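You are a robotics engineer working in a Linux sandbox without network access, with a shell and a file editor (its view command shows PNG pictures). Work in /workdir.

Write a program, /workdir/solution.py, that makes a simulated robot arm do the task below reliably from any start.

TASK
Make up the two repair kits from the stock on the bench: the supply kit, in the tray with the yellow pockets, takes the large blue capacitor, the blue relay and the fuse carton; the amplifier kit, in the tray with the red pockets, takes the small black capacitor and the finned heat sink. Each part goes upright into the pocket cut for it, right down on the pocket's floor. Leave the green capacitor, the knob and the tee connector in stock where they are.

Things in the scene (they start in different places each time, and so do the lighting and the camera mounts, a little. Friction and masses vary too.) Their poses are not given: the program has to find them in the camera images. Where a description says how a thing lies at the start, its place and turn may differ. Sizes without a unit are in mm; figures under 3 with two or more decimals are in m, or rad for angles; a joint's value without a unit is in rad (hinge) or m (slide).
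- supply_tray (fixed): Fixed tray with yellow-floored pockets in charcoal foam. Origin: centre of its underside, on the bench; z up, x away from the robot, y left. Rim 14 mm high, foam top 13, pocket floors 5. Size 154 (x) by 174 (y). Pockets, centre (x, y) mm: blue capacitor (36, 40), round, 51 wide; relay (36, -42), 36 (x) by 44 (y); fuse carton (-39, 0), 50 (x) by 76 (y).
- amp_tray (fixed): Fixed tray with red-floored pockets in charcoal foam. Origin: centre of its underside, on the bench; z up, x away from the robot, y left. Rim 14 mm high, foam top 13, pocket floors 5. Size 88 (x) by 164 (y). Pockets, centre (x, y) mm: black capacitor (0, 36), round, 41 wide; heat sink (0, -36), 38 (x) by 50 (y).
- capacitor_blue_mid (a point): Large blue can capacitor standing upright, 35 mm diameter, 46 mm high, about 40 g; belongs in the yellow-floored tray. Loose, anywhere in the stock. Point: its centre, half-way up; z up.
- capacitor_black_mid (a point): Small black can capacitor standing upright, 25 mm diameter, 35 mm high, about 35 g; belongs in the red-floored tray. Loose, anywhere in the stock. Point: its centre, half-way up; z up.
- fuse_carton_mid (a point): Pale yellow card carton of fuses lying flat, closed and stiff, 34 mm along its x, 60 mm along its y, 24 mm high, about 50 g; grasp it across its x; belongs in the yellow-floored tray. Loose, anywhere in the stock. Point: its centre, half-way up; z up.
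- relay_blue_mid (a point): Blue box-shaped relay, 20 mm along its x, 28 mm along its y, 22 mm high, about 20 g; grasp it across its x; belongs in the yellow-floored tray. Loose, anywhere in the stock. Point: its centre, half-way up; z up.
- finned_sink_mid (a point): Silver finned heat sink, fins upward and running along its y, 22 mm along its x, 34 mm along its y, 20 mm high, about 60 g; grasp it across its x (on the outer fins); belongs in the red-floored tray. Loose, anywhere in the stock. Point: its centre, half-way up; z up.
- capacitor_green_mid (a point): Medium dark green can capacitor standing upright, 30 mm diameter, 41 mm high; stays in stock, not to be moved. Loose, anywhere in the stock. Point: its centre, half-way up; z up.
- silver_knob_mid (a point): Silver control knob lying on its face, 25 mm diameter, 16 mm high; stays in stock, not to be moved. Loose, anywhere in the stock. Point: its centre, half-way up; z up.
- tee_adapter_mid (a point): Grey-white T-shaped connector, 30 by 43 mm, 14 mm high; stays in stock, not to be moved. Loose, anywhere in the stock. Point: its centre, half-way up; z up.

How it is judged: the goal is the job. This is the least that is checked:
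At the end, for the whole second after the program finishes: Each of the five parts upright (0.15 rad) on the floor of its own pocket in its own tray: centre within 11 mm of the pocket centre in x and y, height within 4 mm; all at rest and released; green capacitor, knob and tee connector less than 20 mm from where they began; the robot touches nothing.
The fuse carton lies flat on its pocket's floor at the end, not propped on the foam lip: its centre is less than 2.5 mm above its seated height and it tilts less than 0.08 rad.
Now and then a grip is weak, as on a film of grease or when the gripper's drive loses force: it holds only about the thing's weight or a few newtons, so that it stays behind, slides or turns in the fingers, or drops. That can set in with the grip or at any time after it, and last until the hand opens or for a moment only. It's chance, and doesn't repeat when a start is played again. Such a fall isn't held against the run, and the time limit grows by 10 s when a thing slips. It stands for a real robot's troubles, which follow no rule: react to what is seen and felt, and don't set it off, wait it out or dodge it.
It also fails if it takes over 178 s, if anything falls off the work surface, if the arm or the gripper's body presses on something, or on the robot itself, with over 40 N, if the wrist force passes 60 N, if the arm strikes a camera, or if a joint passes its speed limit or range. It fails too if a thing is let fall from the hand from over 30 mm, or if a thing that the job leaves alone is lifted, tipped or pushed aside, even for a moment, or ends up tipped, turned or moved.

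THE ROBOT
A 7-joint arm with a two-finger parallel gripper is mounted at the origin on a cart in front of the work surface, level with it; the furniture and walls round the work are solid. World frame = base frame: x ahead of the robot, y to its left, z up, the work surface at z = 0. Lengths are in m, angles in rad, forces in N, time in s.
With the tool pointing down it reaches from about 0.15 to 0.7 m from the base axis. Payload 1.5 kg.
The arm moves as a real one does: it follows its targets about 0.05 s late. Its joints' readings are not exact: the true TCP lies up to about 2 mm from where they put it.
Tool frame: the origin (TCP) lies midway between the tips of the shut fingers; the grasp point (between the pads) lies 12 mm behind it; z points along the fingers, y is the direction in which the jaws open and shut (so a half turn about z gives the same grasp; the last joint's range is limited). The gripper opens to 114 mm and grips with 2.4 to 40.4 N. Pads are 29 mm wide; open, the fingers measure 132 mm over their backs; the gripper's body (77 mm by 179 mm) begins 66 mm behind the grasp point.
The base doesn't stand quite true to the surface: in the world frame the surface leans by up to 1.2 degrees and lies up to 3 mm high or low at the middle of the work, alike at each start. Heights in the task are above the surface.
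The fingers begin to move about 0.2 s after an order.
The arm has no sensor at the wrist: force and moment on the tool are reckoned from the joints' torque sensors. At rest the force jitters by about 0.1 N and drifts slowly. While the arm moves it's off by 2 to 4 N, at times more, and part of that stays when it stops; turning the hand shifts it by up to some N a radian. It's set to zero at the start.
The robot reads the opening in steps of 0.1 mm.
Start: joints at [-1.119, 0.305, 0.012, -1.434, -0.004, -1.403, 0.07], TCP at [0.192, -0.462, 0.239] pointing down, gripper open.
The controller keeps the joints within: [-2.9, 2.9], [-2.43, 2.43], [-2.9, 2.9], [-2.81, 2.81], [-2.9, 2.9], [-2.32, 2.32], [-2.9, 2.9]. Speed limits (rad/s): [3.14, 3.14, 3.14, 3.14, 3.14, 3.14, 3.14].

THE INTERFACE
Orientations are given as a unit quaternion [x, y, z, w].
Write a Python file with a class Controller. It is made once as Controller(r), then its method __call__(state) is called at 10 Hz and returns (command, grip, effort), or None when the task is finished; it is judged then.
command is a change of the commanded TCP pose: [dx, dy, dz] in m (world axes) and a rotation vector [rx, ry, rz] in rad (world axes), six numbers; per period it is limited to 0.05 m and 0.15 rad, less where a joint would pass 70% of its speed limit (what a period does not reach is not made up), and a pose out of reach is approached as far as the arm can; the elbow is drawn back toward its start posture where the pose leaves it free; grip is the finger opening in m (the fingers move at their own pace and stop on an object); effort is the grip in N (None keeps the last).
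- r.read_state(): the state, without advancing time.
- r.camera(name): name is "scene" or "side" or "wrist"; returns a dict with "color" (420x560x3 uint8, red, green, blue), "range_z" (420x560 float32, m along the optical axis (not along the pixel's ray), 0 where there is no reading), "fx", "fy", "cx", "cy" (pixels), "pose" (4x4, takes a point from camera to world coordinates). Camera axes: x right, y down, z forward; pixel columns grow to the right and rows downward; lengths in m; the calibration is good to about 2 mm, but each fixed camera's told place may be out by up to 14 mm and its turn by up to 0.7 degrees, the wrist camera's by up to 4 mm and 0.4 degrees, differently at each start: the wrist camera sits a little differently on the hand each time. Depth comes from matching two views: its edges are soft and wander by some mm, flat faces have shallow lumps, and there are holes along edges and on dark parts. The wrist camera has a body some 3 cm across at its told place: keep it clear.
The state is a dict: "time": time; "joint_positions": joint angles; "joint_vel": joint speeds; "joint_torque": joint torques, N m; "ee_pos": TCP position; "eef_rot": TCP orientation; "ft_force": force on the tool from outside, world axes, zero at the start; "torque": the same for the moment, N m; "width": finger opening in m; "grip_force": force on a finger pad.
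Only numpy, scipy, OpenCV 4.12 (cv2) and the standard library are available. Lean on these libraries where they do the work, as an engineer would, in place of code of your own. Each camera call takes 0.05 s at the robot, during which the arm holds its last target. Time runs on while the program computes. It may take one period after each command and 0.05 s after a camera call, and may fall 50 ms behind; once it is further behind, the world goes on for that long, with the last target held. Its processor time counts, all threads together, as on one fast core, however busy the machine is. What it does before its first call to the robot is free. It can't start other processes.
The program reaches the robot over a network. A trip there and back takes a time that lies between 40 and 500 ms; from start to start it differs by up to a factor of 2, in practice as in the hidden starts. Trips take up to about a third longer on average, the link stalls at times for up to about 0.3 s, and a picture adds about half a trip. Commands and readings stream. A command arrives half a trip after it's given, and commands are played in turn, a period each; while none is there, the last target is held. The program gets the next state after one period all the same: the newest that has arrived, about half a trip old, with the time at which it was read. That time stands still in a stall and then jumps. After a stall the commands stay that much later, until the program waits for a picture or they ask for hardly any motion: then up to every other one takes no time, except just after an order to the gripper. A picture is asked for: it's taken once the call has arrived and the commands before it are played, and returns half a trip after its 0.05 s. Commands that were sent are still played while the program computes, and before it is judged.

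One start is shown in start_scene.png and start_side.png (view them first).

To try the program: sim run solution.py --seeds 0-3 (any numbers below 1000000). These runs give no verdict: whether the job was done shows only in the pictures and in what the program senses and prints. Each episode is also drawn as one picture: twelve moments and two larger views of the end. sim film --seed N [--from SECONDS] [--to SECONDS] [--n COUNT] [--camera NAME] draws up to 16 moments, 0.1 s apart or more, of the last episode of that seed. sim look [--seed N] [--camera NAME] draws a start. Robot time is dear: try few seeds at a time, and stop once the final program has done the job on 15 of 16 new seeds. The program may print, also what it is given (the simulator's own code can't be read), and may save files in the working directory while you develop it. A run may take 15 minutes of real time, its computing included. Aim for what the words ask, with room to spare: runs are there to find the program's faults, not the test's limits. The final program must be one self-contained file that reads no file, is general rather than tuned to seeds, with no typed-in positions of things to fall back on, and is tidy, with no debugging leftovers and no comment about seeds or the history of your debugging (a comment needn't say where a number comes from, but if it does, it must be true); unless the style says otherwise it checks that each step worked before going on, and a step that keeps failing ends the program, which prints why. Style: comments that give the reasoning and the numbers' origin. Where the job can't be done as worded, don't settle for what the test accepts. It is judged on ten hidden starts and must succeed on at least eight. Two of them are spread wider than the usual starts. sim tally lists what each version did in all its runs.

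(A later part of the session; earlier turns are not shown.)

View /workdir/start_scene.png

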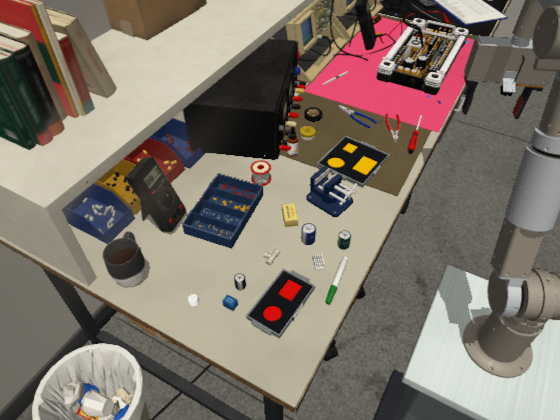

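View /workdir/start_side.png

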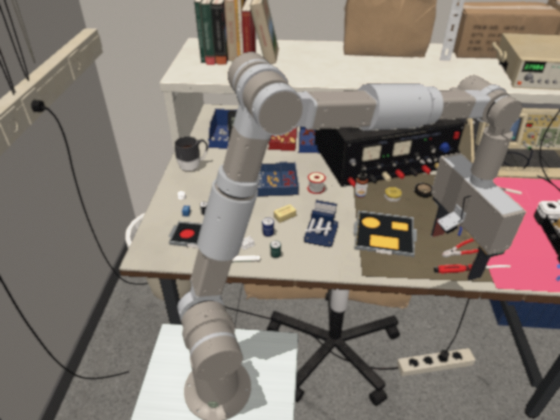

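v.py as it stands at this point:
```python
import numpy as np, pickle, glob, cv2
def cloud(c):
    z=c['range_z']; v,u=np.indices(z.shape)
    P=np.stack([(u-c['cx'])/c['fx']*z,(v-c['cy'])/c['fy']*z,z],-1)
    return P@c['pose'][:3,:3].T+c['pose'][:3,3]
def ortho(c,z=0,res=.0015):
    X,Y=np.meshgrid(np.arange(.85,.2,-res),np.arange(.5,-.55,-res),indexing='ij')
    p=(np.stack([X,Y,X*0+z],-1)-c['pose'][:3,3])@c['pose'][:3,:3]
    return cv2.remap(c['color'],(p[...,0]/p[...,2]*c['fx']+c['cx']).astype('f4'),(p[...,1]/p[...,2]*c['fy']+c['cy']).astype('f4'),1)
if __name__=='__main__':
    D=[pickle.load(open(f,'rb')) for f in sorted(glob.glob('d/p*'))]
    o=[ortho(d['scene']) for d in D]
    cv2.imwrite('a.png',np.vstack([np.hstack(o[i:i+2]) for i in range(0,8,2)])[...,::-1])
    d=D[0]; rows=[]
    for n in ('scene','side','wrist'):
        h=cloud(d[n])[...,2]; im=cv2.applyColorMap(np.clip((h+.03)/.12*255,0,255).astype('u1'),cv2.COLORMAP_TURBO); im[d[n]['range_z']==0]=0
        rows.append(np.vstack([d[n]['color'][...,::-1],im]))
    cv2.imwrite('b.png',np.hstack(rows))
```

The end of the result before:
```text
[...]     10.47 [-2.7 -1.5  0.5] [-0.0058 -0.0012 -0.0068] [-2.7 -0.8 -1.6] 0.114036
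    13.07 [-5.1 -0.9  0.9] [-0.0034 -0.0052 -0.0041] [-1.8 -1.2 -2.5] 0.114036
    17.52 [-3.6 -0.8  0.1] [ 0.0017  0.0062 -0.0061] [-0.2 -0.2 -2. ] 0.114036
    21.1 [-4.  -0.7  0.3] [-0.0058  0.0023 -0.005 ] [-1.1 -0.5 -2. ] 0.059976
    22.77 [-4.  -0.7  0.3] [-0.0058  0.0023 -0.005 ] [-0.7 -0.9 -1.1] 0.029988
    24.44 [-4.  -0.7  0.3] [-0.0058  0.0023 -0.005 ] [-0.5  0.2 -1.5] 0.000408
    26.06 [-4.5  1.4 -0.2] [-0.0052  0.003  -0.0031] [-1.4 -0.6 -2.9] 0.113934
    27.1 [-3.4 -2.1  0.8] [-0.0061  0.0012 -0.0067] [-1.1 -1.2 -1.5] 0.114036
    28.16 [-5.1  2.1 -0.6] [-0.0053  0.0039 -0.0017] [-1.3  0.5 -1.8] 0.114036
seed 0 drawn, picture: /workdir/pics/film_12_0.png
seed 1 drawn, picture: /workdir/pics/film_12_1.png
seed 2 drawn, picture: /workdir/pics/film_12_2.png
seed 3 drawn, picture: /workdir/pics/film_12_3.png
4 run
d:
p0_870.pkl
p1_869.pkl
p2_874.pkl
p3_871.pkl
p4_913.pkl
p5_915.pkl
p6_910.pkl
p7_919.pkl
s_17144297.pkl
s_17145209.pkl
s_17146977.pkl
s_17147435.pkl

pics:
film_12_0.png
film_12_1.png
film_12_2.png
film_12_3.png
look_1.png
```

```bash
cd /workdir; cat > v3.py <<'E'
from v import *
log,pics=pickle.load(open(sorted(glob.glob('d/s_*'))[0],'rb'))
np.set_printoptions(linewidth=200,suppress=True,precision=1)
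for st,p,q,g in log[:62]+log[135:175]: print('%.2f'%st['time'],p*1e3,(st['ee_pos']-p)*1e3,st['ft_force'],g,round(st['width'],4),round(st['grip_force'],1))
def hm(c):
    h=cloud(c)[...,2]; im=cv2.applyColorMap(np.clip((h+.015)/.075*255,0,255).astype('u1'),cv2.COLORMAP_TURBO); im[c['range_z']==0]=0
    return np.vstack([c['color'][...,::-1],im])
cv2.imwrite('a.png',np.vstack([np.hstack([hm(pics[i]) for i in r]) for r in ((0,1,2),(3,4,5))]))
cv2.imwrite('b.png',np.vstack([np.hstack([hm(pics[i]) for i in r]) for r in ((6,7,8),(9,10,12))]))
E
python3 v3.py
```

View /workdir/a.png

View /workdir/b.png

```text
0.00 [ 198.7 -459.2  238.5] [-2.9 -1.8 -0.2] [0. 0. 0.] 0.114 0.1142 0.0
0.02 [ 207.3 -454.   239.2] [-11.3  -6.9  -0.9] [ 0.9 -0.1  0.2] 0.114 0.1142 0.0
0.13 [ 221.1 -445.6  240.3] [-25.3 -15.4  -2. ] [-0.6  0.1 -0.4] 0.114 0.1142 0.0
0.23 [ 239.6 -434.4  241.8] [-43.1 -26.2  -2.5] [-0.6  0.5 -1.1] 0.114 0.1142 0.0
0.33 [ 261.9 -420.8  243.7] [-61.8 -37.4  -2.2] [-0.7  0.6  0.9] 0.114 0.114 0.0
0.42 [ 287.1 -405.4  245.8] [-75.1 -45.4  -3.8] [-1.4  1.9 -0.5] 0.114 0.114 0.0
0.53 [ 314.1 -388.9  248. ] [-80.1 -48.8  -5.4] [-0.1  0.4  0.2] 0.114 0.114 0.0
0.59 [ 341.7 -372.1  250.3] [-96.4 -58.8  -6.6] [-0.7 -0.  -0.3] 0.114 0.114 0.0
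0.73 [ 368.7 -355.6  252.5] [-90.3 -54.1  -6.5] [-1.2  1.5 -0.4] 0.114 0.114 0.0
0.81 [ 394.  -340.3  254.6] [-95.2 -55.7  -8.2] [ 0.6  1.8 -0.6] 0.114 0.114 0.0
0.93 [ 416.3 -326.6  256.4] [-85.6 -47.5  -5.5] [ 0.5  2.3 -0.8] 0.114 0.114 0.0
1.03 [ 434.8 -315.4  257.9] [-73.9 -40.2  -3.8] [1.4 1.3 1. ] 0.114 0.114 0.0
1.12 [ 448.6 -307.   259.1] [-65.9 -35.7  -2.9] [ 2.1  2.9 -0.4] 0.114 0.114 0.0
1.22 [ 457.1 -301.8  259.8] [-51.1 -26.1  -1.7] [1.6 2.8 0.9] 0.114 0.114 0.0
1.33 [ 460. -300.  260.] [-31.2 -13.5   0. ] [1.5 1.7 0.9] 0.114 0.114 0.0
1.42 [ 460. -300.  260.] [-18.6  -5.5   1. ] [ 1.1  4.2 -0.7] 0.114 0.114 0.0
1.53 [ 460. -300.  260.] [-7.3  0.8  1.8] [1.6 5.1 0.3] 0.114 0.114 0.0
1.62 [ 459.2 -295.5  260. ] [-2.4 -1.8  1.4] [1.5 3.9 0.1] 0.114 0.114 0.0
2.02 [ 456.8 -282.5  260. ] [ -3.  -20.9   0.3] [2.1 4.1 1.2] 0.114 0.114 0.0
2.12 [ 453.1 -262.   260. ] [  1.2 -40.8   0.3] [1.1 2.7 0.2] 0.114 0.114 0.0
2.23 [ 448.3 -235.7  260. ] [  7.4 -63.1  -0.7] [2.9 3.8 0.8] 0.114 0.114 0.0
2.33 [ 442.8 -205.7  260. ] [ 10.  -79.5  -1.2] [ 1.1  3.4 -0.2] 0.114 0.114 0.0
2.42 [ 437.2 -174.3  260. ] [ 13.8 -94.4  -1. ] [1.1 1.8 0.7] 0.114 0.114 0.0
2.52 [ 431.7 -144.3  260. ] [  15.2 -100.7   -0.6] [2.3 2.6 0.8] 0.114 0.114 0.0
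2.62 [ 426.9 -118.   260. ] [ 14.9 -97.6  -0.2] [ 3.   3.2 -0.4] 0.114 0.114 0.0
2.72 [423.2 -97.5 260. ] [ 13.2 -86.8   0.2] [ 1.7  3.1 -1.5] 0.114 0.114 0.0
2.83 [420.8 -84.5 260. ] [  9.4 -64.7   0.4] [1.4 3.1 0.2] 0.114 0.114 0.0
2.92 [420. -80. 260.] [  6.2 -42.4   0.6] [ 1.1  2.  -1.6] 0.114 0.114 0.0
3.02 [420. -80. 260.] [  1.5 -20.4   0.7] [2.7 3.3 1.2] 0.114 0.114 0.0
3.12 [420. -80. 260.] [-2.3 -5.1  0.8] [ 2.7  3.6 -0.2] 0.114 0.114 0.0
3.23 [420.  -75.1 260. ] [-2.5 -2.7  0.6] [1.7 3.6 0.3] 0.114 0.114 0.0
3.62 [420. -61. 260.] [ -4.  -19.9   0.5] [ 2.7  4.4 -0.7] 0.114 0.114 0.0
3.72 [420.  -38.6 260. ] [ -4.1 -41.9   0.5] [ 1.9  4.3 -1.5] 0.114 0.114 0.0
3.82 [420.   -9.8 260. ] [ -4.8 -69.3   0.5] [ 1.1  5.3 -1.2] 0.114 0.114 0.0
3.92 [420.   22.9 260. ] [ -4.  -91.2  -0.1] [3.6 2.3 1.1] 0.114 0.114 0.0
4.03 [420.   57.1 260. ] [  -4.  -102.8   -0.3] [-0.4  2.  -1.1] 0.114 0.114 0.0
4.12 [420.   89.8 260. ] [  -3.5 -110.    -0.3] [1.7 1.6 0.6] 0.114 0.114 0.0
4.20 [420.  118.6 260. ] [  -3.2 -111.9   -0.2] [ 0.7  2.  -0.1] 0.114 0.114 0.0
4.33 [420. 141. 260.] [ -4.2 -91.4  -0.1] [-0.5  3.5 -0.2] 0.114 0.114 0.0
4.38 [420.  155.1 260. ] [ -6.  -85.5  -0.3] [ 0.6  4.4 -1. ] 0.114 0.114 0.0
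4.52 [420. 160. 260.] [ -5.8 -46.   -0.2] [1.7 4.5 0.1] 0.114 0.114 0.0
4.62 [420. 160. 260.] [ -6.2 -23.   -0.2] [ 1.1  2.6 -0.6] 0.114 0.114 0.0
4.72 [420. 160. 260.] [-6.3 -7.5 -0.2] [ 1.1  3.3 -0.6] 0.114 0.114 0.0
4.83 [425.4 160.  260. ] [-12.    1.4  -0. ] [1.4 4.2 0.9] 0.114 0.114 0.0
5.22 [441.1 160.  260. ] [-24.5  -3.3   0.2] [2.3 4.4 0.3] 0.114 0.114 0.0
5.31 [465. 160. 260.] [-48.9  -2.    0.3] [1.3 4.5 0.1] 0.114 0.114 0.0
5.42 [494.4 160.  260. ] [-73.1   1.9   0.3] [-0.1  3.3 -1.4] 0.114 0.114 0.0
5.53 [525.6 160.  260. ] [-91.    2.2   0.7] [ 1.   3.7 -0.1] 0.114 0.114 0.0
5.62 [555. 160. 260.] [-96.1   2.3   0.7] [-0.4  3.7 -0.2] 0.114 0.114 0.0
5.72 [578.9 160.  260. ] [-94.4   2.1   0.6] [-0.1  3.3 -0.8] 0.114 0.114 0.0
5.83 [594.6 160.  260. ] [-75.4   2.2   0.4] [ 0.8  3.8 -0.6] 0.114 0.114 0.0
5.92 [600. 160. 260.] [-50.2   1.    0. ] [ 0.5  4.9 -0.6] 0.114 0.114 0.0
5.99 [600. 160. 260.] [-33.3  -0.9  -0.3] [0.6 3.6 0.9] 0.114 0.114 0.0
6.12 [600. 160. 260.] [-9.6 -2.2 -0.9] [0.8 3.7 0.6] 0.114 0.114 0.0
6.22 [599.6 155.1 260. ] [-4.2  2.1 -1. ] [0.1 3.6 1.1] 0.114 0.114 0.0
6.61 [598.4 141.  260. ] [-2.7 20.7 -0.1] [ 2.   3.1 -0.5] 0.114 0.114 0.0
6.73 [596.5 118.6 260. ] [-1.2 44.8 -0.2] [1.  3.8 0. ] 0.114 0.114 0.0
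6.83 [594.2  89.8 260. ] [ 2.1 68.4 -0.9] [ 1.5  6.4 -0.3] 0.114 0.114 0.0
6.92 [591.4  57.1 260. ] [ 3.8 86.  -0.9] [3.3 4.  0.3] 0.114 0.114 0.0
7.03 [588.6  22.9 260. ] [  4.9 103.   -1. ] [ 1.1  5.4 -0.1] 0.114 0.114 0.0
7.13 [585.8  -9.8 260. ] [  5.6 104.6  -0.4] [0.8 4.3 0.5] 0.114 0.114 0.0
7.23 [583.5 -38.6 260. ] [  5.5 100.4  -0.2] [ 1.8  4.6 -0.2] 0.114 0.114 0.0
15.51 [520.  30. 130.] [-3.2  0.   0.3] [ 0.1 -0.3 -1.3] 0.114 0.114 0.0
15.61 [520.  30. 130.] [-3.  -0.2  0. ] [-1.  -0.2 -0.9] 0.114 0.114 0.0
15.71 [520.  30. 130.] [-2.7  0.  -0.5] [-1.   0.4 -0.1] 0.114 0.114 0.0
15.78 [520.  30. 130.] [-2.5  0.  -0.9] [-1.4  1.2 -1.2] 0.114 0.114 0.0
16.20 [520.  30. 130.] [-3.8 -0.8  0.2] [-1.5 -0.5  0.5] 0.114 0.114 0.0
16.31 [520.  30. 130.] [-3.9 -0.7  0.3] [-1.   0.1 -0.1] 0.114 0.114 0.0
16.41 [520.  30. 130.] [-4.  -0.7  0.3] [-0.3 -0.5  0.4] 0.114 0.114 0.0
16.51 [520.  30. 130.] [-4.  -0.7  0.3] [-0.6 -0.1 -0.1] 0.114 0.114 0.0
16.59 [520.  30. 130.] [-4.  -0.7  0.3] [-0.   1.   0.3] 0.114 0.114 0.0
16.71 [520.  30. 130.] [-4.  -0.8  0.3] [-0.1  0.7  0.7] 0.114 0.114 0.0
16.80 [520.  30. 130.] [-4.  -0.8  0.3] [-0.8  0.6  1. ] 0.114 0.114 0.0
16.89 [520.  30. 130.] [-4.  -0.8  0.4] [ 0.3 -0.4 -0.4] 0.114 0.114 0.0
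16.98 [520.  30. 130.] [-4.  -0.8  0.4] [-0.3 -0.1  0.8] 0.114 0.114 0.0
17.11 [520.  30. 130.] [-4.  -0.8  0.4] [ 1.2  1.9 -0. ] 0.114 0.114 0.0
17.21 [520.  30. 130.] [-4.  -1.   0.4] [ 0.7  2.2 -0.5] 0.114 0.114 0.0
17.28 [520.  30. 130.] [-4.  -0.9  0.4] [1.7 1.  0.2] 0.114 0.114 0.0
17.39 [520.  30. 130.] [-4.  -0.9  0.4] [1.1 1.9 0.6] 0.114 0.114 0.0
17.51 [520.  30. 130.] [-4.  -0.9  0.4] [ 1.4  1.3 -0.9] 0.114 0.114 0.0
17.59 [520.  30. 130.] [-4.  -0.9  0.4] [2.6 2.9 0.2] 0.114 0.114 0.0
17.70 [520.  30. 130.] [-4.  -0.9  0.4] [ 1.   4.2 -1. ] 0.114 0.114 0.0
17.80 [520.  30. 130.] [-4.  -0.9  0.4] [0.7 3.1 2. ] 0.114 0.114 0.0
17.91 [520.  30. 130.] [-4.  -0.9  0.4] [ 0.7  3.  -0.2] 0.114 0.114 0.0
18.00 [520.  30. 130.] [-4.  -0.9  0.4] [1.5 3.1 0.1] 0.06 0.114 0.0
18.10 [520.  30. 130.] [-4.  -0.9  0.4] [ 2.3  3.  -0.2] 0.06 0.114 0.0
18.19 [520.  30. 130.] [-3.9 -0.9  0.4] [2.3 2.2 1.1] 0.06 0.114 0.0
18.30 [520.  30. 130.] [-4.  -0.9  0.5] [2.2 1.7 0.7] 0.06 0.114 0.0
18.40 [520.  30. 130.] [-4.3 -1.1  0.5] [1.3 2.4 1. ] 0.06 0.1132 0.0
18.50 [520.  30. 130.] [-4.6 -1.2  0.5] [0.6 2.6 0.5] 0.06 0.1044 0.0
18.58 [520.  30. 130.] [-4.8 -1.1  0.6] [ 1.1  2.6 -0.2] 0.06 0.0953 0.0
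18.71 [520.  30. 130.] [-5.1 -1.   0.6] [1.8 2.4 0.2] 0.06 0.0813 0.0
18.80 [520.  30. 130.] [-5.2 -0.9  0.7] [ 2.4  2.5 -0.7] 0.06 0.0709 0.0
18.90 [520.  30. 130.] [-4.7 -0.8  1.3] [1.6 1.8 0.4] 0.06 0.0618 0.0
19.01 [520.  30. 130.] [-4.3 -0.7  1.1] [1.7 1.3 0.2] 0.06 0.0602 0.0
19.10 [520.  30. 130.] [-4.2 -0.7  0.8] [ 1.8  1.5 -0.1] 0.06 0.0601 0.0
19.19 [520.  30. 130.] [-4.1 -0.7  0.6] [1.4 1.9 0.5] 0.03 0.06 0.0
19.59 [520.  30. 130.] [-4.  -0.7  0.3] [ 2.2  1.6 -0.1] 0.03 0.06 0.0
19.68 [520.  30. 130.] [-4.  -0.7  0.3] [ 1.9  1.7 -0. ] 0.03 0.06 0.0
19.78 [520.  30. 130.] [-4.  -0.7  0.3] [ 1.7  1.5 -0.4] 0.03 0.06 0.0
19.88 [520.  30. 130.] [-4.  -0.7  0.3] [ 1.8  1.4 -0.5] 0.03 0.0592 0.0
19.97 [520.  30. 130.] [-4.  -0.7  0.3] [ 1.8  1.5 -0.4] 0.03 0.0513 0.0
```

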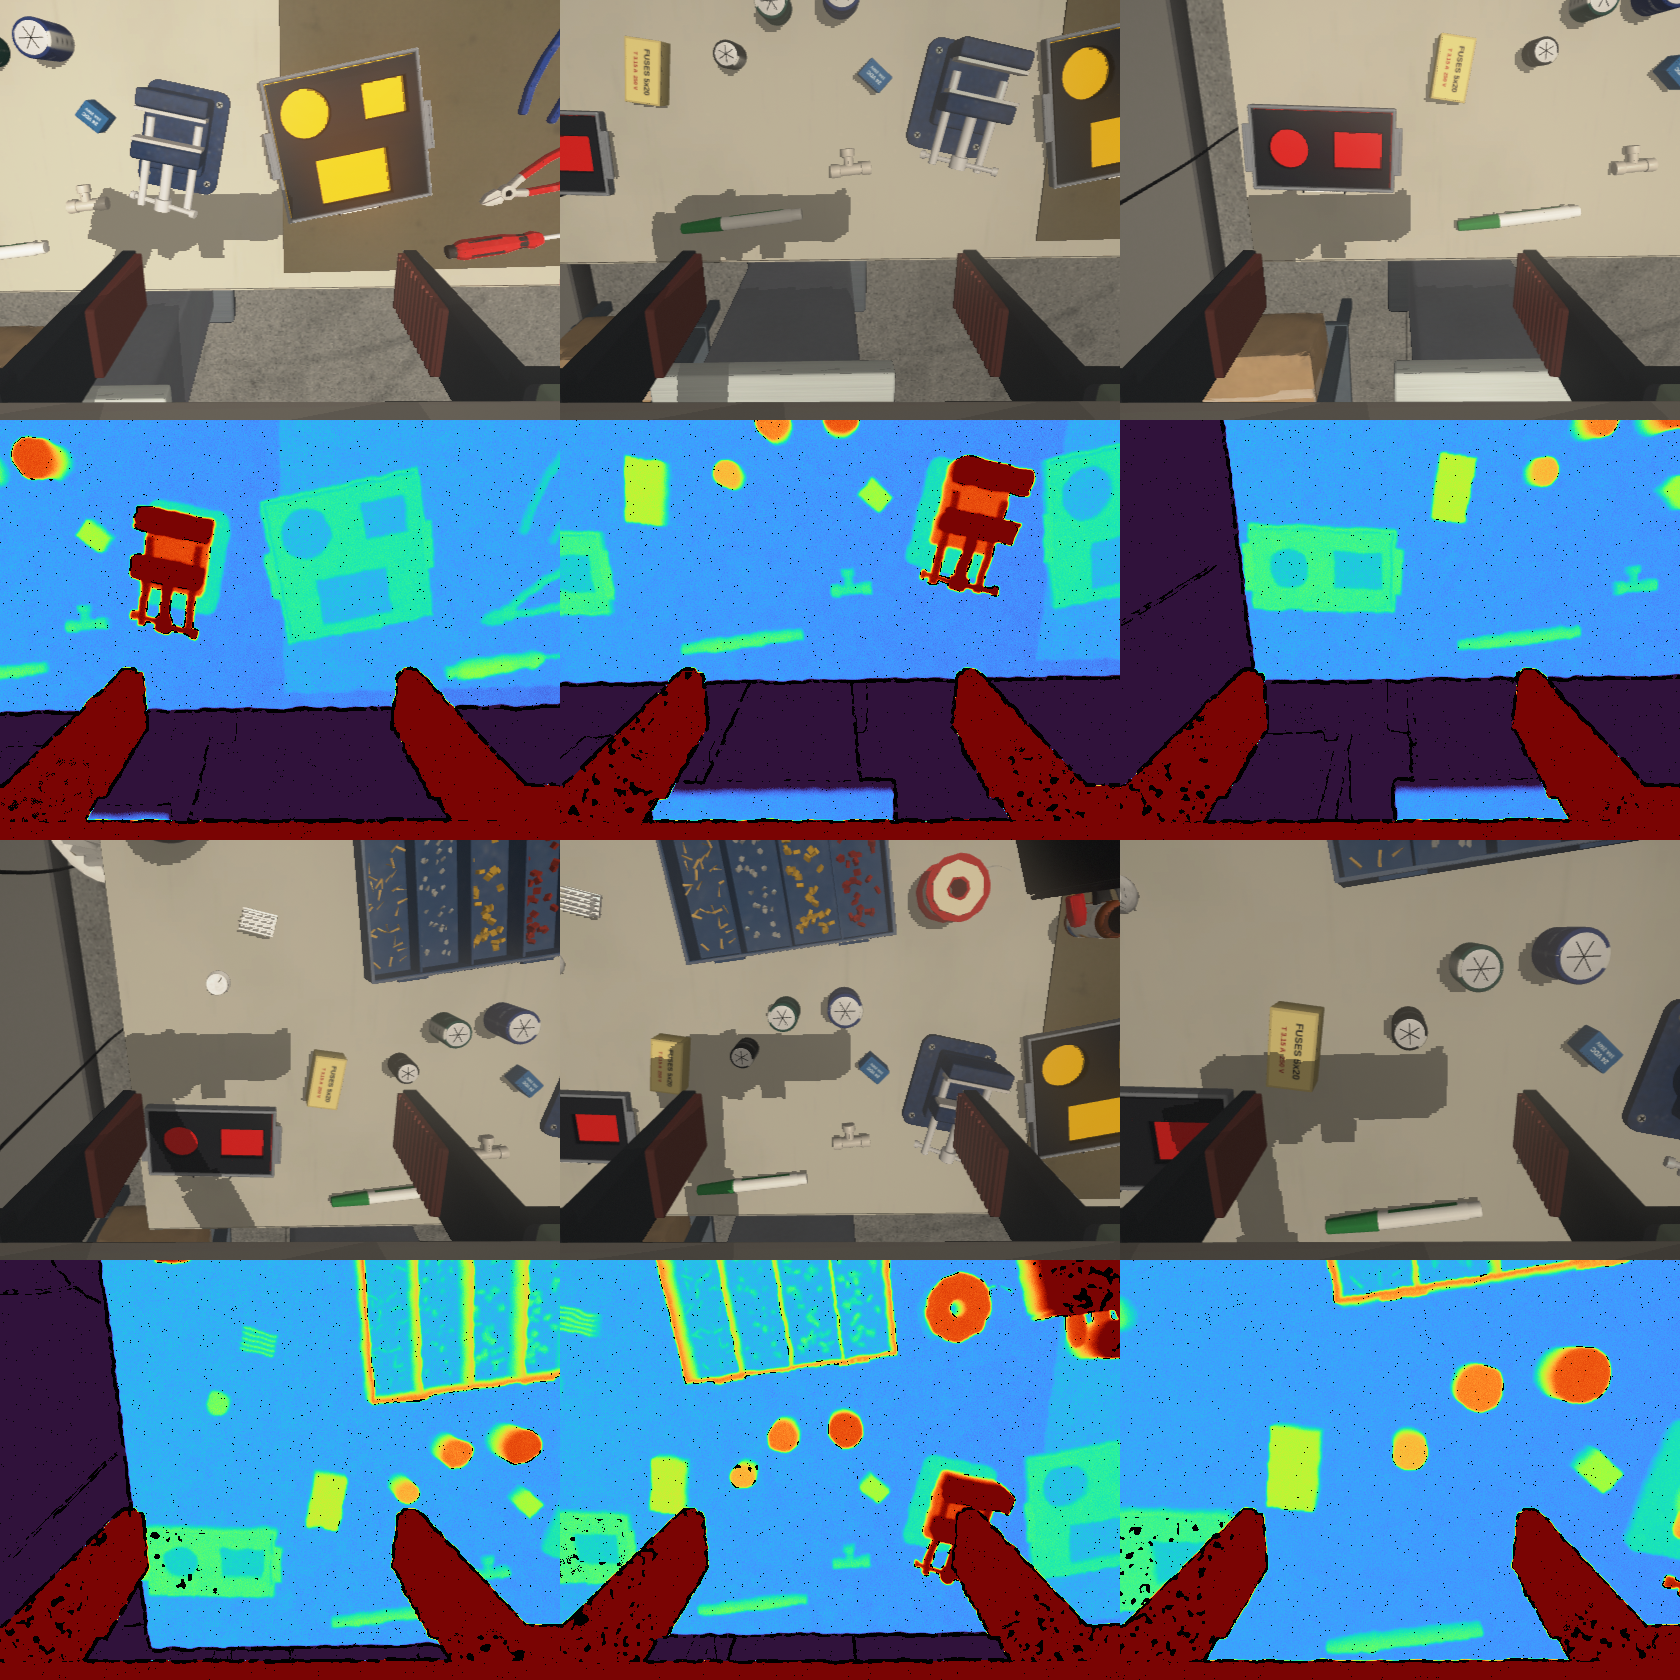

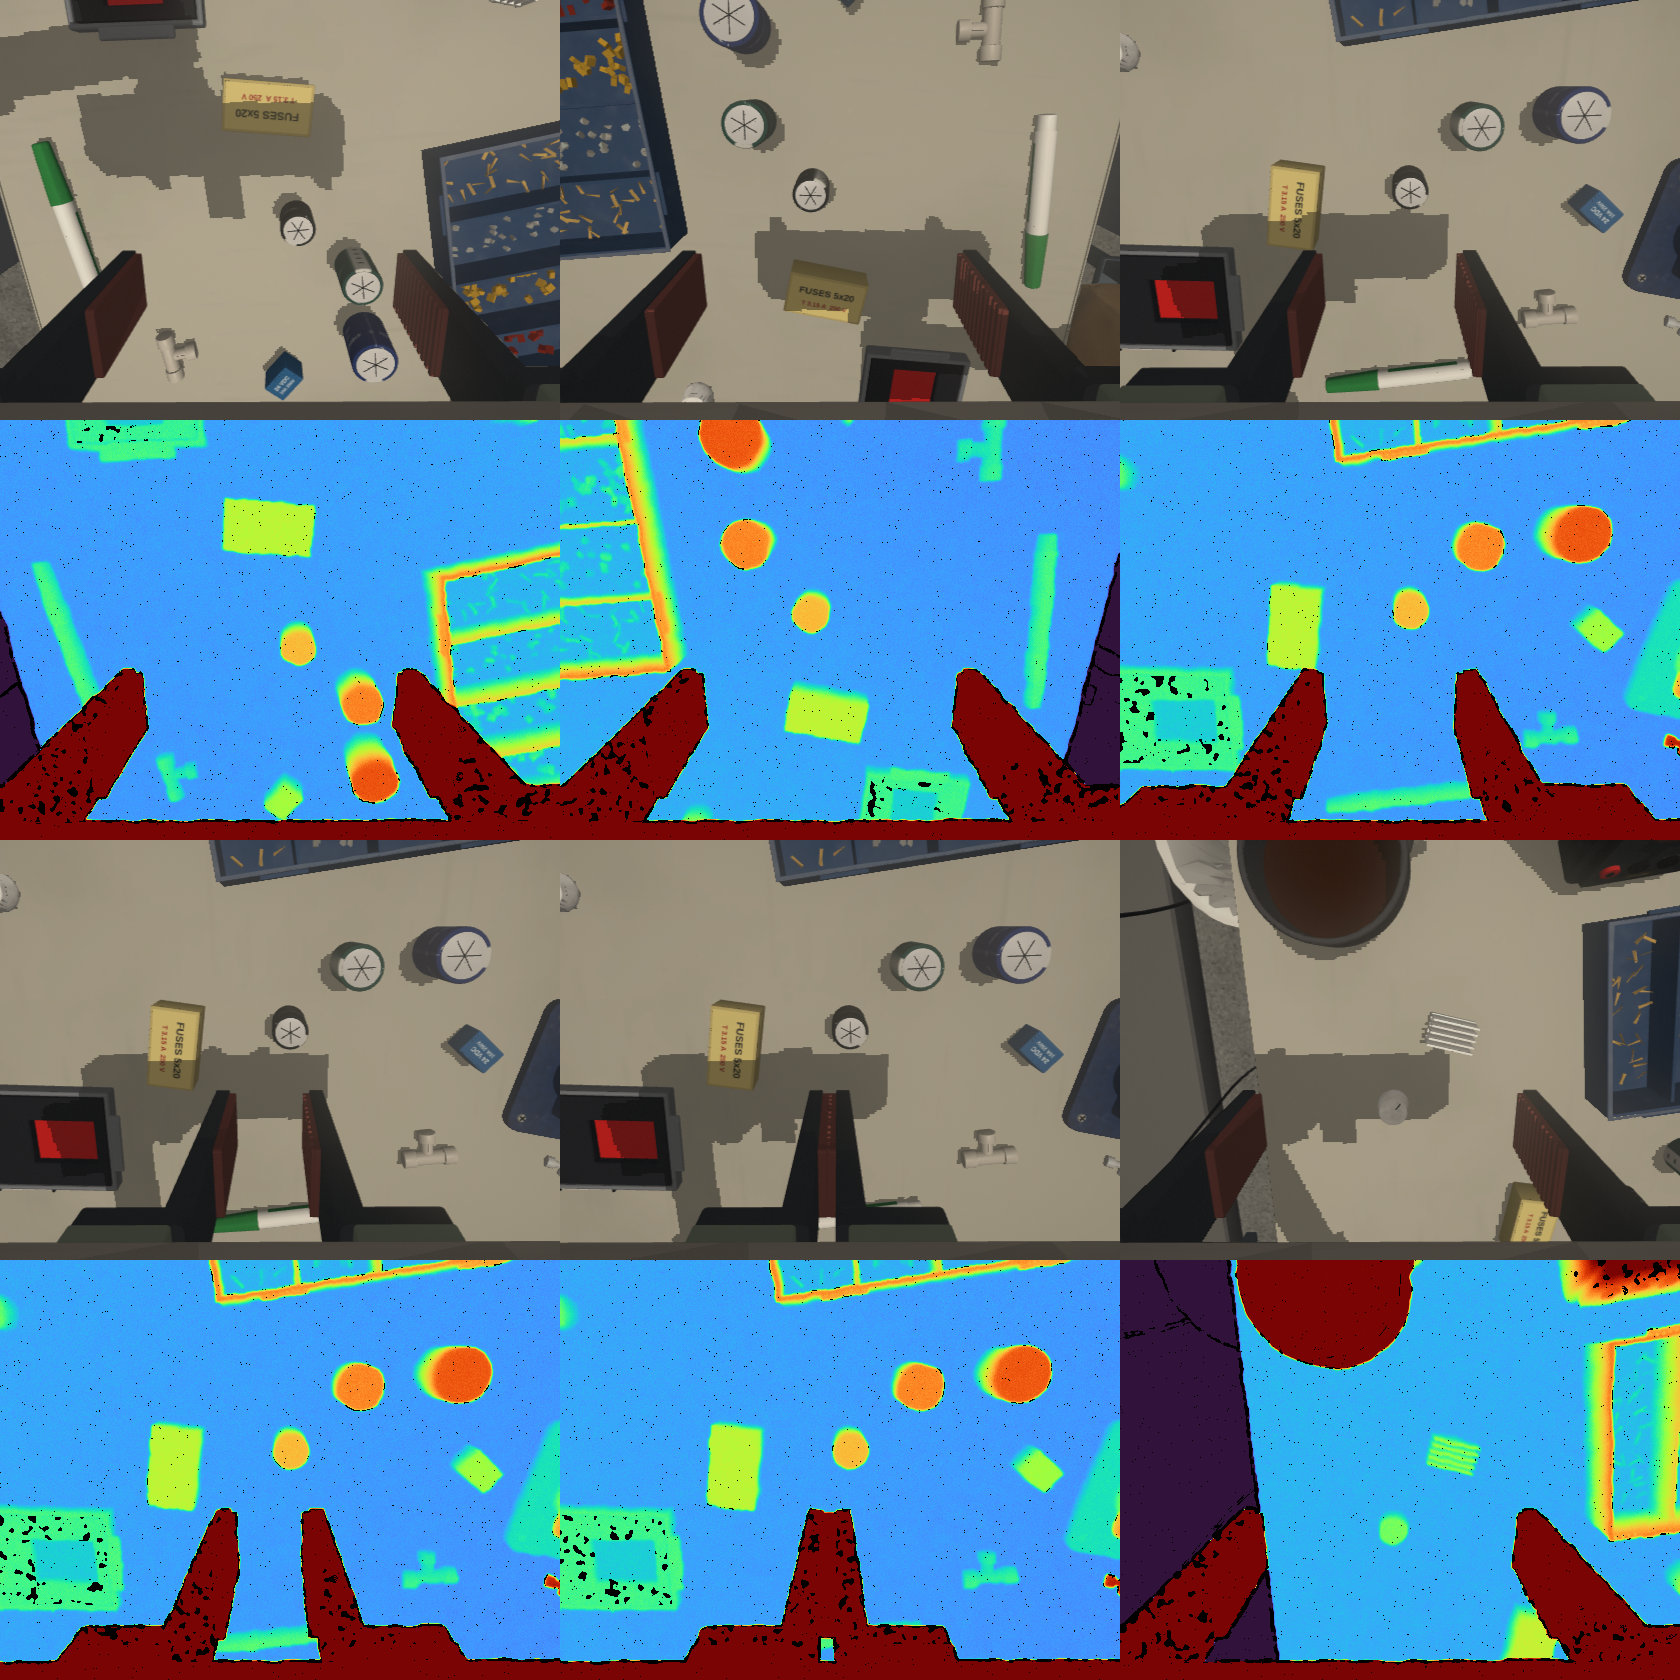

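```bash
cd /workdir; cat > v4.py <<'E'
from v import *
from scipy.spatial.transform import Rotation as R
from scipy.optimize import least_squares
from scipy import ndimage as nd
np.set_printoptions(linewidth=200,suppress=True,precision=1)
def T(st):
    T=np.eye(4);T[:3,:3]=R.from_quat(st['eef_rot']).as_matrix();T[:3,3]=st['ee_pos'];return T
def plane(P):
    P=P[(abs(P[:,2])<.015)&(P[:,0]>.33)&(P[:,1]>-.28)][::5]; k=np.ones(len(P),bool);A=np.c_[P[:,0]-.5,P[:,1],np.ones(len(P))]
    for t in (.005,.003,.002,.0015,.0015):
        c=np.linalg.lstsq(A[k],P[k,2],rcond=None)[0];k=abs(A@c-P[:,2])<t
    return c,np.std((A@c-P[:,2])[k])
ims=[]
for f in sorted(glob.glob('d/s_*')):
    log,pics=pickle.load(open(f,'rb')); print(f)
    M=np.linalg.inv(T(pics[10]['st']))@pics[10]['pose']; print(M[:3].ravel()*1e3)
    for i,c in enumerate(pics):
        P=cloud(c);pl,sd=plane(P[c['range_z']>0]); s=''
        h=P[...,2]-((P[...,0]-.5)*pl[0]+P[...,1]*pl[1]+pl[2])
        L,n=nd.label((h>.03)&(h<.055)&(c['range_z']>0)); o=[]
        for j in range(1,n+1):
            m=L==j
            if m.sum()<300: continue
            t=np.percentile(h[m],70); m&=h>t-.003;Q=P[m]
            e=np.ptp(Q[:,:2],axis=0)
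            if e.max()<.042 and e.min()>.02: o.append(np.r_[Q[:,:2].mean(0),np.median(h[m]),4*Q[:,:2].std(0).mean()]*1e3)
        if i<9 or i>10: print(i,pl*1e3,round(sd*1e3,2),*sorted(o,key=lambda a:a[2]))
    row=[]
    for i in (5,9):
        c=dict(pics[i]);c['pose']=M;P=cloud(c);m=(c['range_z']>0)&(P[...,2]<.02);Q=P[m];C=c['color'][m]
        for a,b in ((1,2),(0,2)):
            im=np.full((400,(800 if a==1 else 400),3),255,'u1');u=(Q[:,a]*4000+im.shape[1]/2).astype(int);v=(Q[:,b]*4000+360).astype(int);k=(u>=0)&(u<im.shape[1])&(v>=0)&(v<400)
            im[::40]=200;im[:,::40]=200;im[v[k],u[k]]=C[k][:,::-1]
            if i==5 or a==1: row.append(im)
    ims.append(np.hstack(row))
cv2.imwrite('a.png',np.vstack(ims))
# FK
q=np.array([l[0]['joint_positions'] for l in log]);p=np.array([l[0]['ee_pos'] for l in log]);Rr=R.from_quat([l[0]['eef_rot'] for l in log])
import itertools
np.set_printoptions(precision=4)
for sg in itertools.product((1,-1),repeat=3):
    s=[1,sg[0],1,sg[1],1,sg[2],1];Rs=[];A=R.identity(len(q))
    for j in range(7): A=A*R.from_euler('zy'[j%2],(s[j]*q[:,j])[:,None]);Rs.append(A)
    e=(A.inv()*Rr); 
    if (e*e[0].inv()).magnitude().max()<.05:
        print(sg,e[0].as_rotvec(),(e*e[0].inv()).magnitude().max())
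        B=np.concatenate([np.tile([[0],[0],[1.]],(len(q),1,1))]+[Rs[j].as_matrix()[:,:,k:k+1] for j,k in((1,2),(3,2),(5,2),(2,0),(3,0))],2).reshape(-1,6)
        x=np.linalg.lstsq(B,p.ravel(),rcond=None)[0];print(x,abs(B@x-p.ravel()).max())
for c in pics: print(c['st']['joint_positions'])
E
python3 v4.py
```

View /workdir/a.png

```text
d/s_17144297.pkl
[  -0.1 -958.3 -285.8   81.6 1000.    -0.4    0.9    1.7   -1.  -285.8  958.3 -163.7]
0 [1.7 6.6 1.2] 0.7 [580.2 -89.9  45.4  32.9]
1 [1.6 5.4 0.2] 0.7 [529.   16.9  34.3  22.7]
2 [1.8 3.8 0.3] 0.7 [528.9  18.8  34.4  23. ]
3 [3.3 2.9 1.5] 0.72 [530.9  18.8  34.2  21.8] [574.4 -25.1  39.8  27.6] [581.9 -86.6  44.8  33.3]
4 [2.9 5.5 1.3] 0.73 [530.4  16.9  34.4  23.1] [573.9 -26.6  40.1  27.8] [581.6 -88.5  45.1  31.6]
5 [1.6 5.  0.4] 0.64 [531.4  17.8  34.3  23.3] [574.  -25.7  40.4  28. ] [581.6 -87.2  45.3  33.2]
6 [3.9 1.2 0.5] 0.66 [529.9  16.6  34.3  23.1] [572.8 -27.5  40.2  28.5] [580.  -88.7  45.1  33.6]
7 [6.  6.6 0.3] 0.67 [533.1  17.   34.2  23.6] [575.6 -27.   40.1  28.4] [582.8 -85.3  45.   30.8]
8 [1.5 5.1 0.4] 0.65 [531.6  17.8  34.3  23.4] [574.1 -25.7  40.3  28.1] [581.7 -87.2  45.3  33.3]
11 [2.  3.5 1.3] 0.65 [533.2  19.7  34.1  24. ]
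12 [1.7 3.8 1.5] 0.64
13 [1.5 3.7 1.9] 0.64 [802.1  99.6  49.5  40.2]
d/s_17145209.pkl
[  -0.1 -958.4 -285.5   81.6 1000.    -0.4    0.9    1.7   -0.9 -285.5  958.4 -163.8]
0 [ 2.4 10.4  1.8] 0.7 [554.7 -63.9  40.5  26.3]
1 [2.2 9.4 0. ] 0.7 [452.6  44.2  34.6  22.7] [554.1 -60.4  40.5  27. ] [ 462.6 -196.7   48.5   33.6]
2 [ 3.3  8.2 -0.8] 0.71 [452.6  44.9  34.4  22.6] [554.4 -59.8  40.2  28.2]
3 [3.5 6.9 0.3] 0.74 [453.9  44.7  34.1  22.4] [556.3 -59.3  40.1  28.2] [615.9 155.9  45.3  32.4]
4 [3.3 9.5 1. ] 0.73 [555.8 -61.4  40.3  26.6] [615.4 154.4  45.1  33.1]
5 [2.  9.1 0. ] 0.64 [454.7  44.2  34.3  22.9] [556.1 -60.4  40.5  28.4] [615.5 154.2  45.4  33.8]
6 [-0.3  2.2  0.2] 0.65 [457.5  44.4  34.5  23.7] [558.3 -60.   40.3  28.1]
7 [10.   6.5  0. ] 0.67 [453.7  46.9  34.3  23.1] [555.1 -57.5  40.3  27.9]
8 [2.  9.1 0. ] 0.65 [454.6  43.8  34.3  23.1] [556.1 -60.5  40.5  28.6] [615.4 154.2  45.4  33.8]
11 [2.5 7.7 0.2] 0.65 [616.8 156.   45.4  33.3]
12 [2.1 7.5 0.5] 0.65 [617.2 156.2  45.4  33.6]
13 [1.9 7.4 0.7] 0.65 [617.5 156.6  45.4  33.9] [802.3  96.3  50.1  39.1]
d/s_17146977.pkl
[  -0.1 -958.3 -285.8   81.6 1000.    -0.4    0.9    1.7   -1.  -285.8  958.3 -163.7]
0 [2.  8.7 0.8] 0.71 [ 468.  -108.3   45.6   32.6]
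1 [ 1.3  7.2 -0.6] 0.7 [562.4 -44.9  34.7  22.9] [ 466.7 -108.    45.6   31.7]
2 [ 1.6  5.2 -0.9] 0.71 [561.7 -44.6  34.4  23.2] [ 465.4 -102.3   45.5   28.3]
3 [3.  4.4 0.3] 0.73 [563.7 -44.2  34.3  23. ] [655.6 271.3  40.5  28.3] [ 466.9 -107.5   45.5   32.5]
4 [3.  6.9 0.5] 0.72 [564.5 -44.6  34.2  22.1] [ 467.9 -107.5   45.6   32.5]
5 [ 1.5  6.5 -0. ] 0.65 [564.  -44.4  34.5  23.4] [ 471.6 -110.6   45.6   29.9]
6 [2.  1.3 0.1] 0.66 [564.1 -42.7  34.3  22.8] [ 468.7 -101.1   45.5   28.2]
7 [ 7.5  6.6 -0. ] 0.67 [562.4 -44.2  34.2  23.4]
8 [ 1.4  6.6 -0. ] 0.64 [564.  -44.4  34.5  23.3] [ 468.1 -107.3   45.5   33.9]
11 [1.7 5.3 0.6] 0.64 [656.9 271.3  40.6  28.7]
12 [1.7 5.5 0.8] 0.64 [657.5 271.6  40.6  28.2]
13 [1.5 5.  1.2] 0.64 [657.8 272.1  40.6  29. ] [803.7  96.5  49.6  38.2]
d/s_17147435.pkl
[  -0.1 -958.3 -285.8   81.6 1000.    -0.4    0.9    1.7   -1.  -285.8  958.3 -163.7]
0 [ 3.7  1.6 -0.7] 0.7 [ 582.3 -136.    34.3   22.6]
1 [ 3.2  0.8 -0.5] 0.71
2 [ 3.  -0.7  0.7] 0.71
3 [ 5.4 -2.2  1.6] 0.72 [656.7 134.8  40.   27. ] [652.7 195.9  45.1  32.2]
4 [4.7 0.6 0.3] 0.73 [ 583.2 -131.8   34.1   22. ] [658.  132.2  39.8  28.3]
5 [ 3.4  0.  -0.2] 0.65 [ 581.9 -130.9   34.1   23.9]
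6 [ 8.7  2.8 -0.3] 0.66 [660.2 133.7  40.1  28.2]
7 [ 1.5  4.3 -0.2] 0.68
8 [ 3.4  0.3 -0.2] 0.64 [ 581.9 -130.9   34.1   24. ]
11 [ 3.8 -1.1  1.3] 0.65 [658.2 136.3  40.2  28.3] [653.7 197.6  45.2  33.2]
12 [ 3.7 -1.   1.6] 0.64 [658.9 136.6  40.1  28.3] [654.4 198.3  45.3  32.7]
13 [ 3.4 -1.3  2. ] 0.64 [654.9 198.9  45.1  33. ] [802.5  97.2  49.5  38.7]
(1, -1, -1) [0.     0.     3.1416] 5.611413440282972e-16
[4.2769 0.4452 0.379  4.3784 0.0094 0.019 ] 0.06178302561664076
(-1, 1, 1) [ 0.0074 -0.0183 -3.1415] 0.03616259915578967
[-3.1832 -0.4992 -0.2425 -3.6511  0.121   0.0446] 0.20653250805106085
[-0.7087  0.3733  0.2785 -1.2784 -0.1087 -1.5032 -0.4318]
[-0.3208  0.0954  0.2345 -1.6339 -0.0292 -1.4157 -0.0739]
[ 0.1553  0.1374  0.3281 -1.5876 -0.0506 -1.4293  0.5022]
[ 0.1736  0.5609  0.2815 -0.9893 -0.1527 -1.6136  0.4118]
[-0.1564  0.4774  0.1389 -1.1186 -0.0685 -1.551  -0.0324]
[ 0.0627  0.4062  0.0835 -1.5914 -0.0425 -1.147   0.1653]
[-0.0444  0.3813  0.2271 -1.6284 -0.0971 -1.1391 -1.2897]
[ 0.2931  0.4708 -0.2506 -1.5297  0.125  -1.163   1.5246]
[ 0.0819  0.409   0.0587 -1.5883 -0.0316 -1.1482  0.1539]
[ 0.0975  0.412   0.0373 -1.5846 -0.0224 -1.1484  0.1459]
[ 0.1073  0.414   0.0237 -1.5822 -0.0165 -1.1486  0.1409]
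[ 0.2972  0.7422  0.1261 -1.0265 -0.0905 -1.3817  0.4114]
[ 0.3003  0.8662  0.1546 -0.7908 -0.1235 -1.4934  0.4195]
[ 0.3253  1.044   0.2096 -0.4359 -0.1857 -1.673   0.4171]
```

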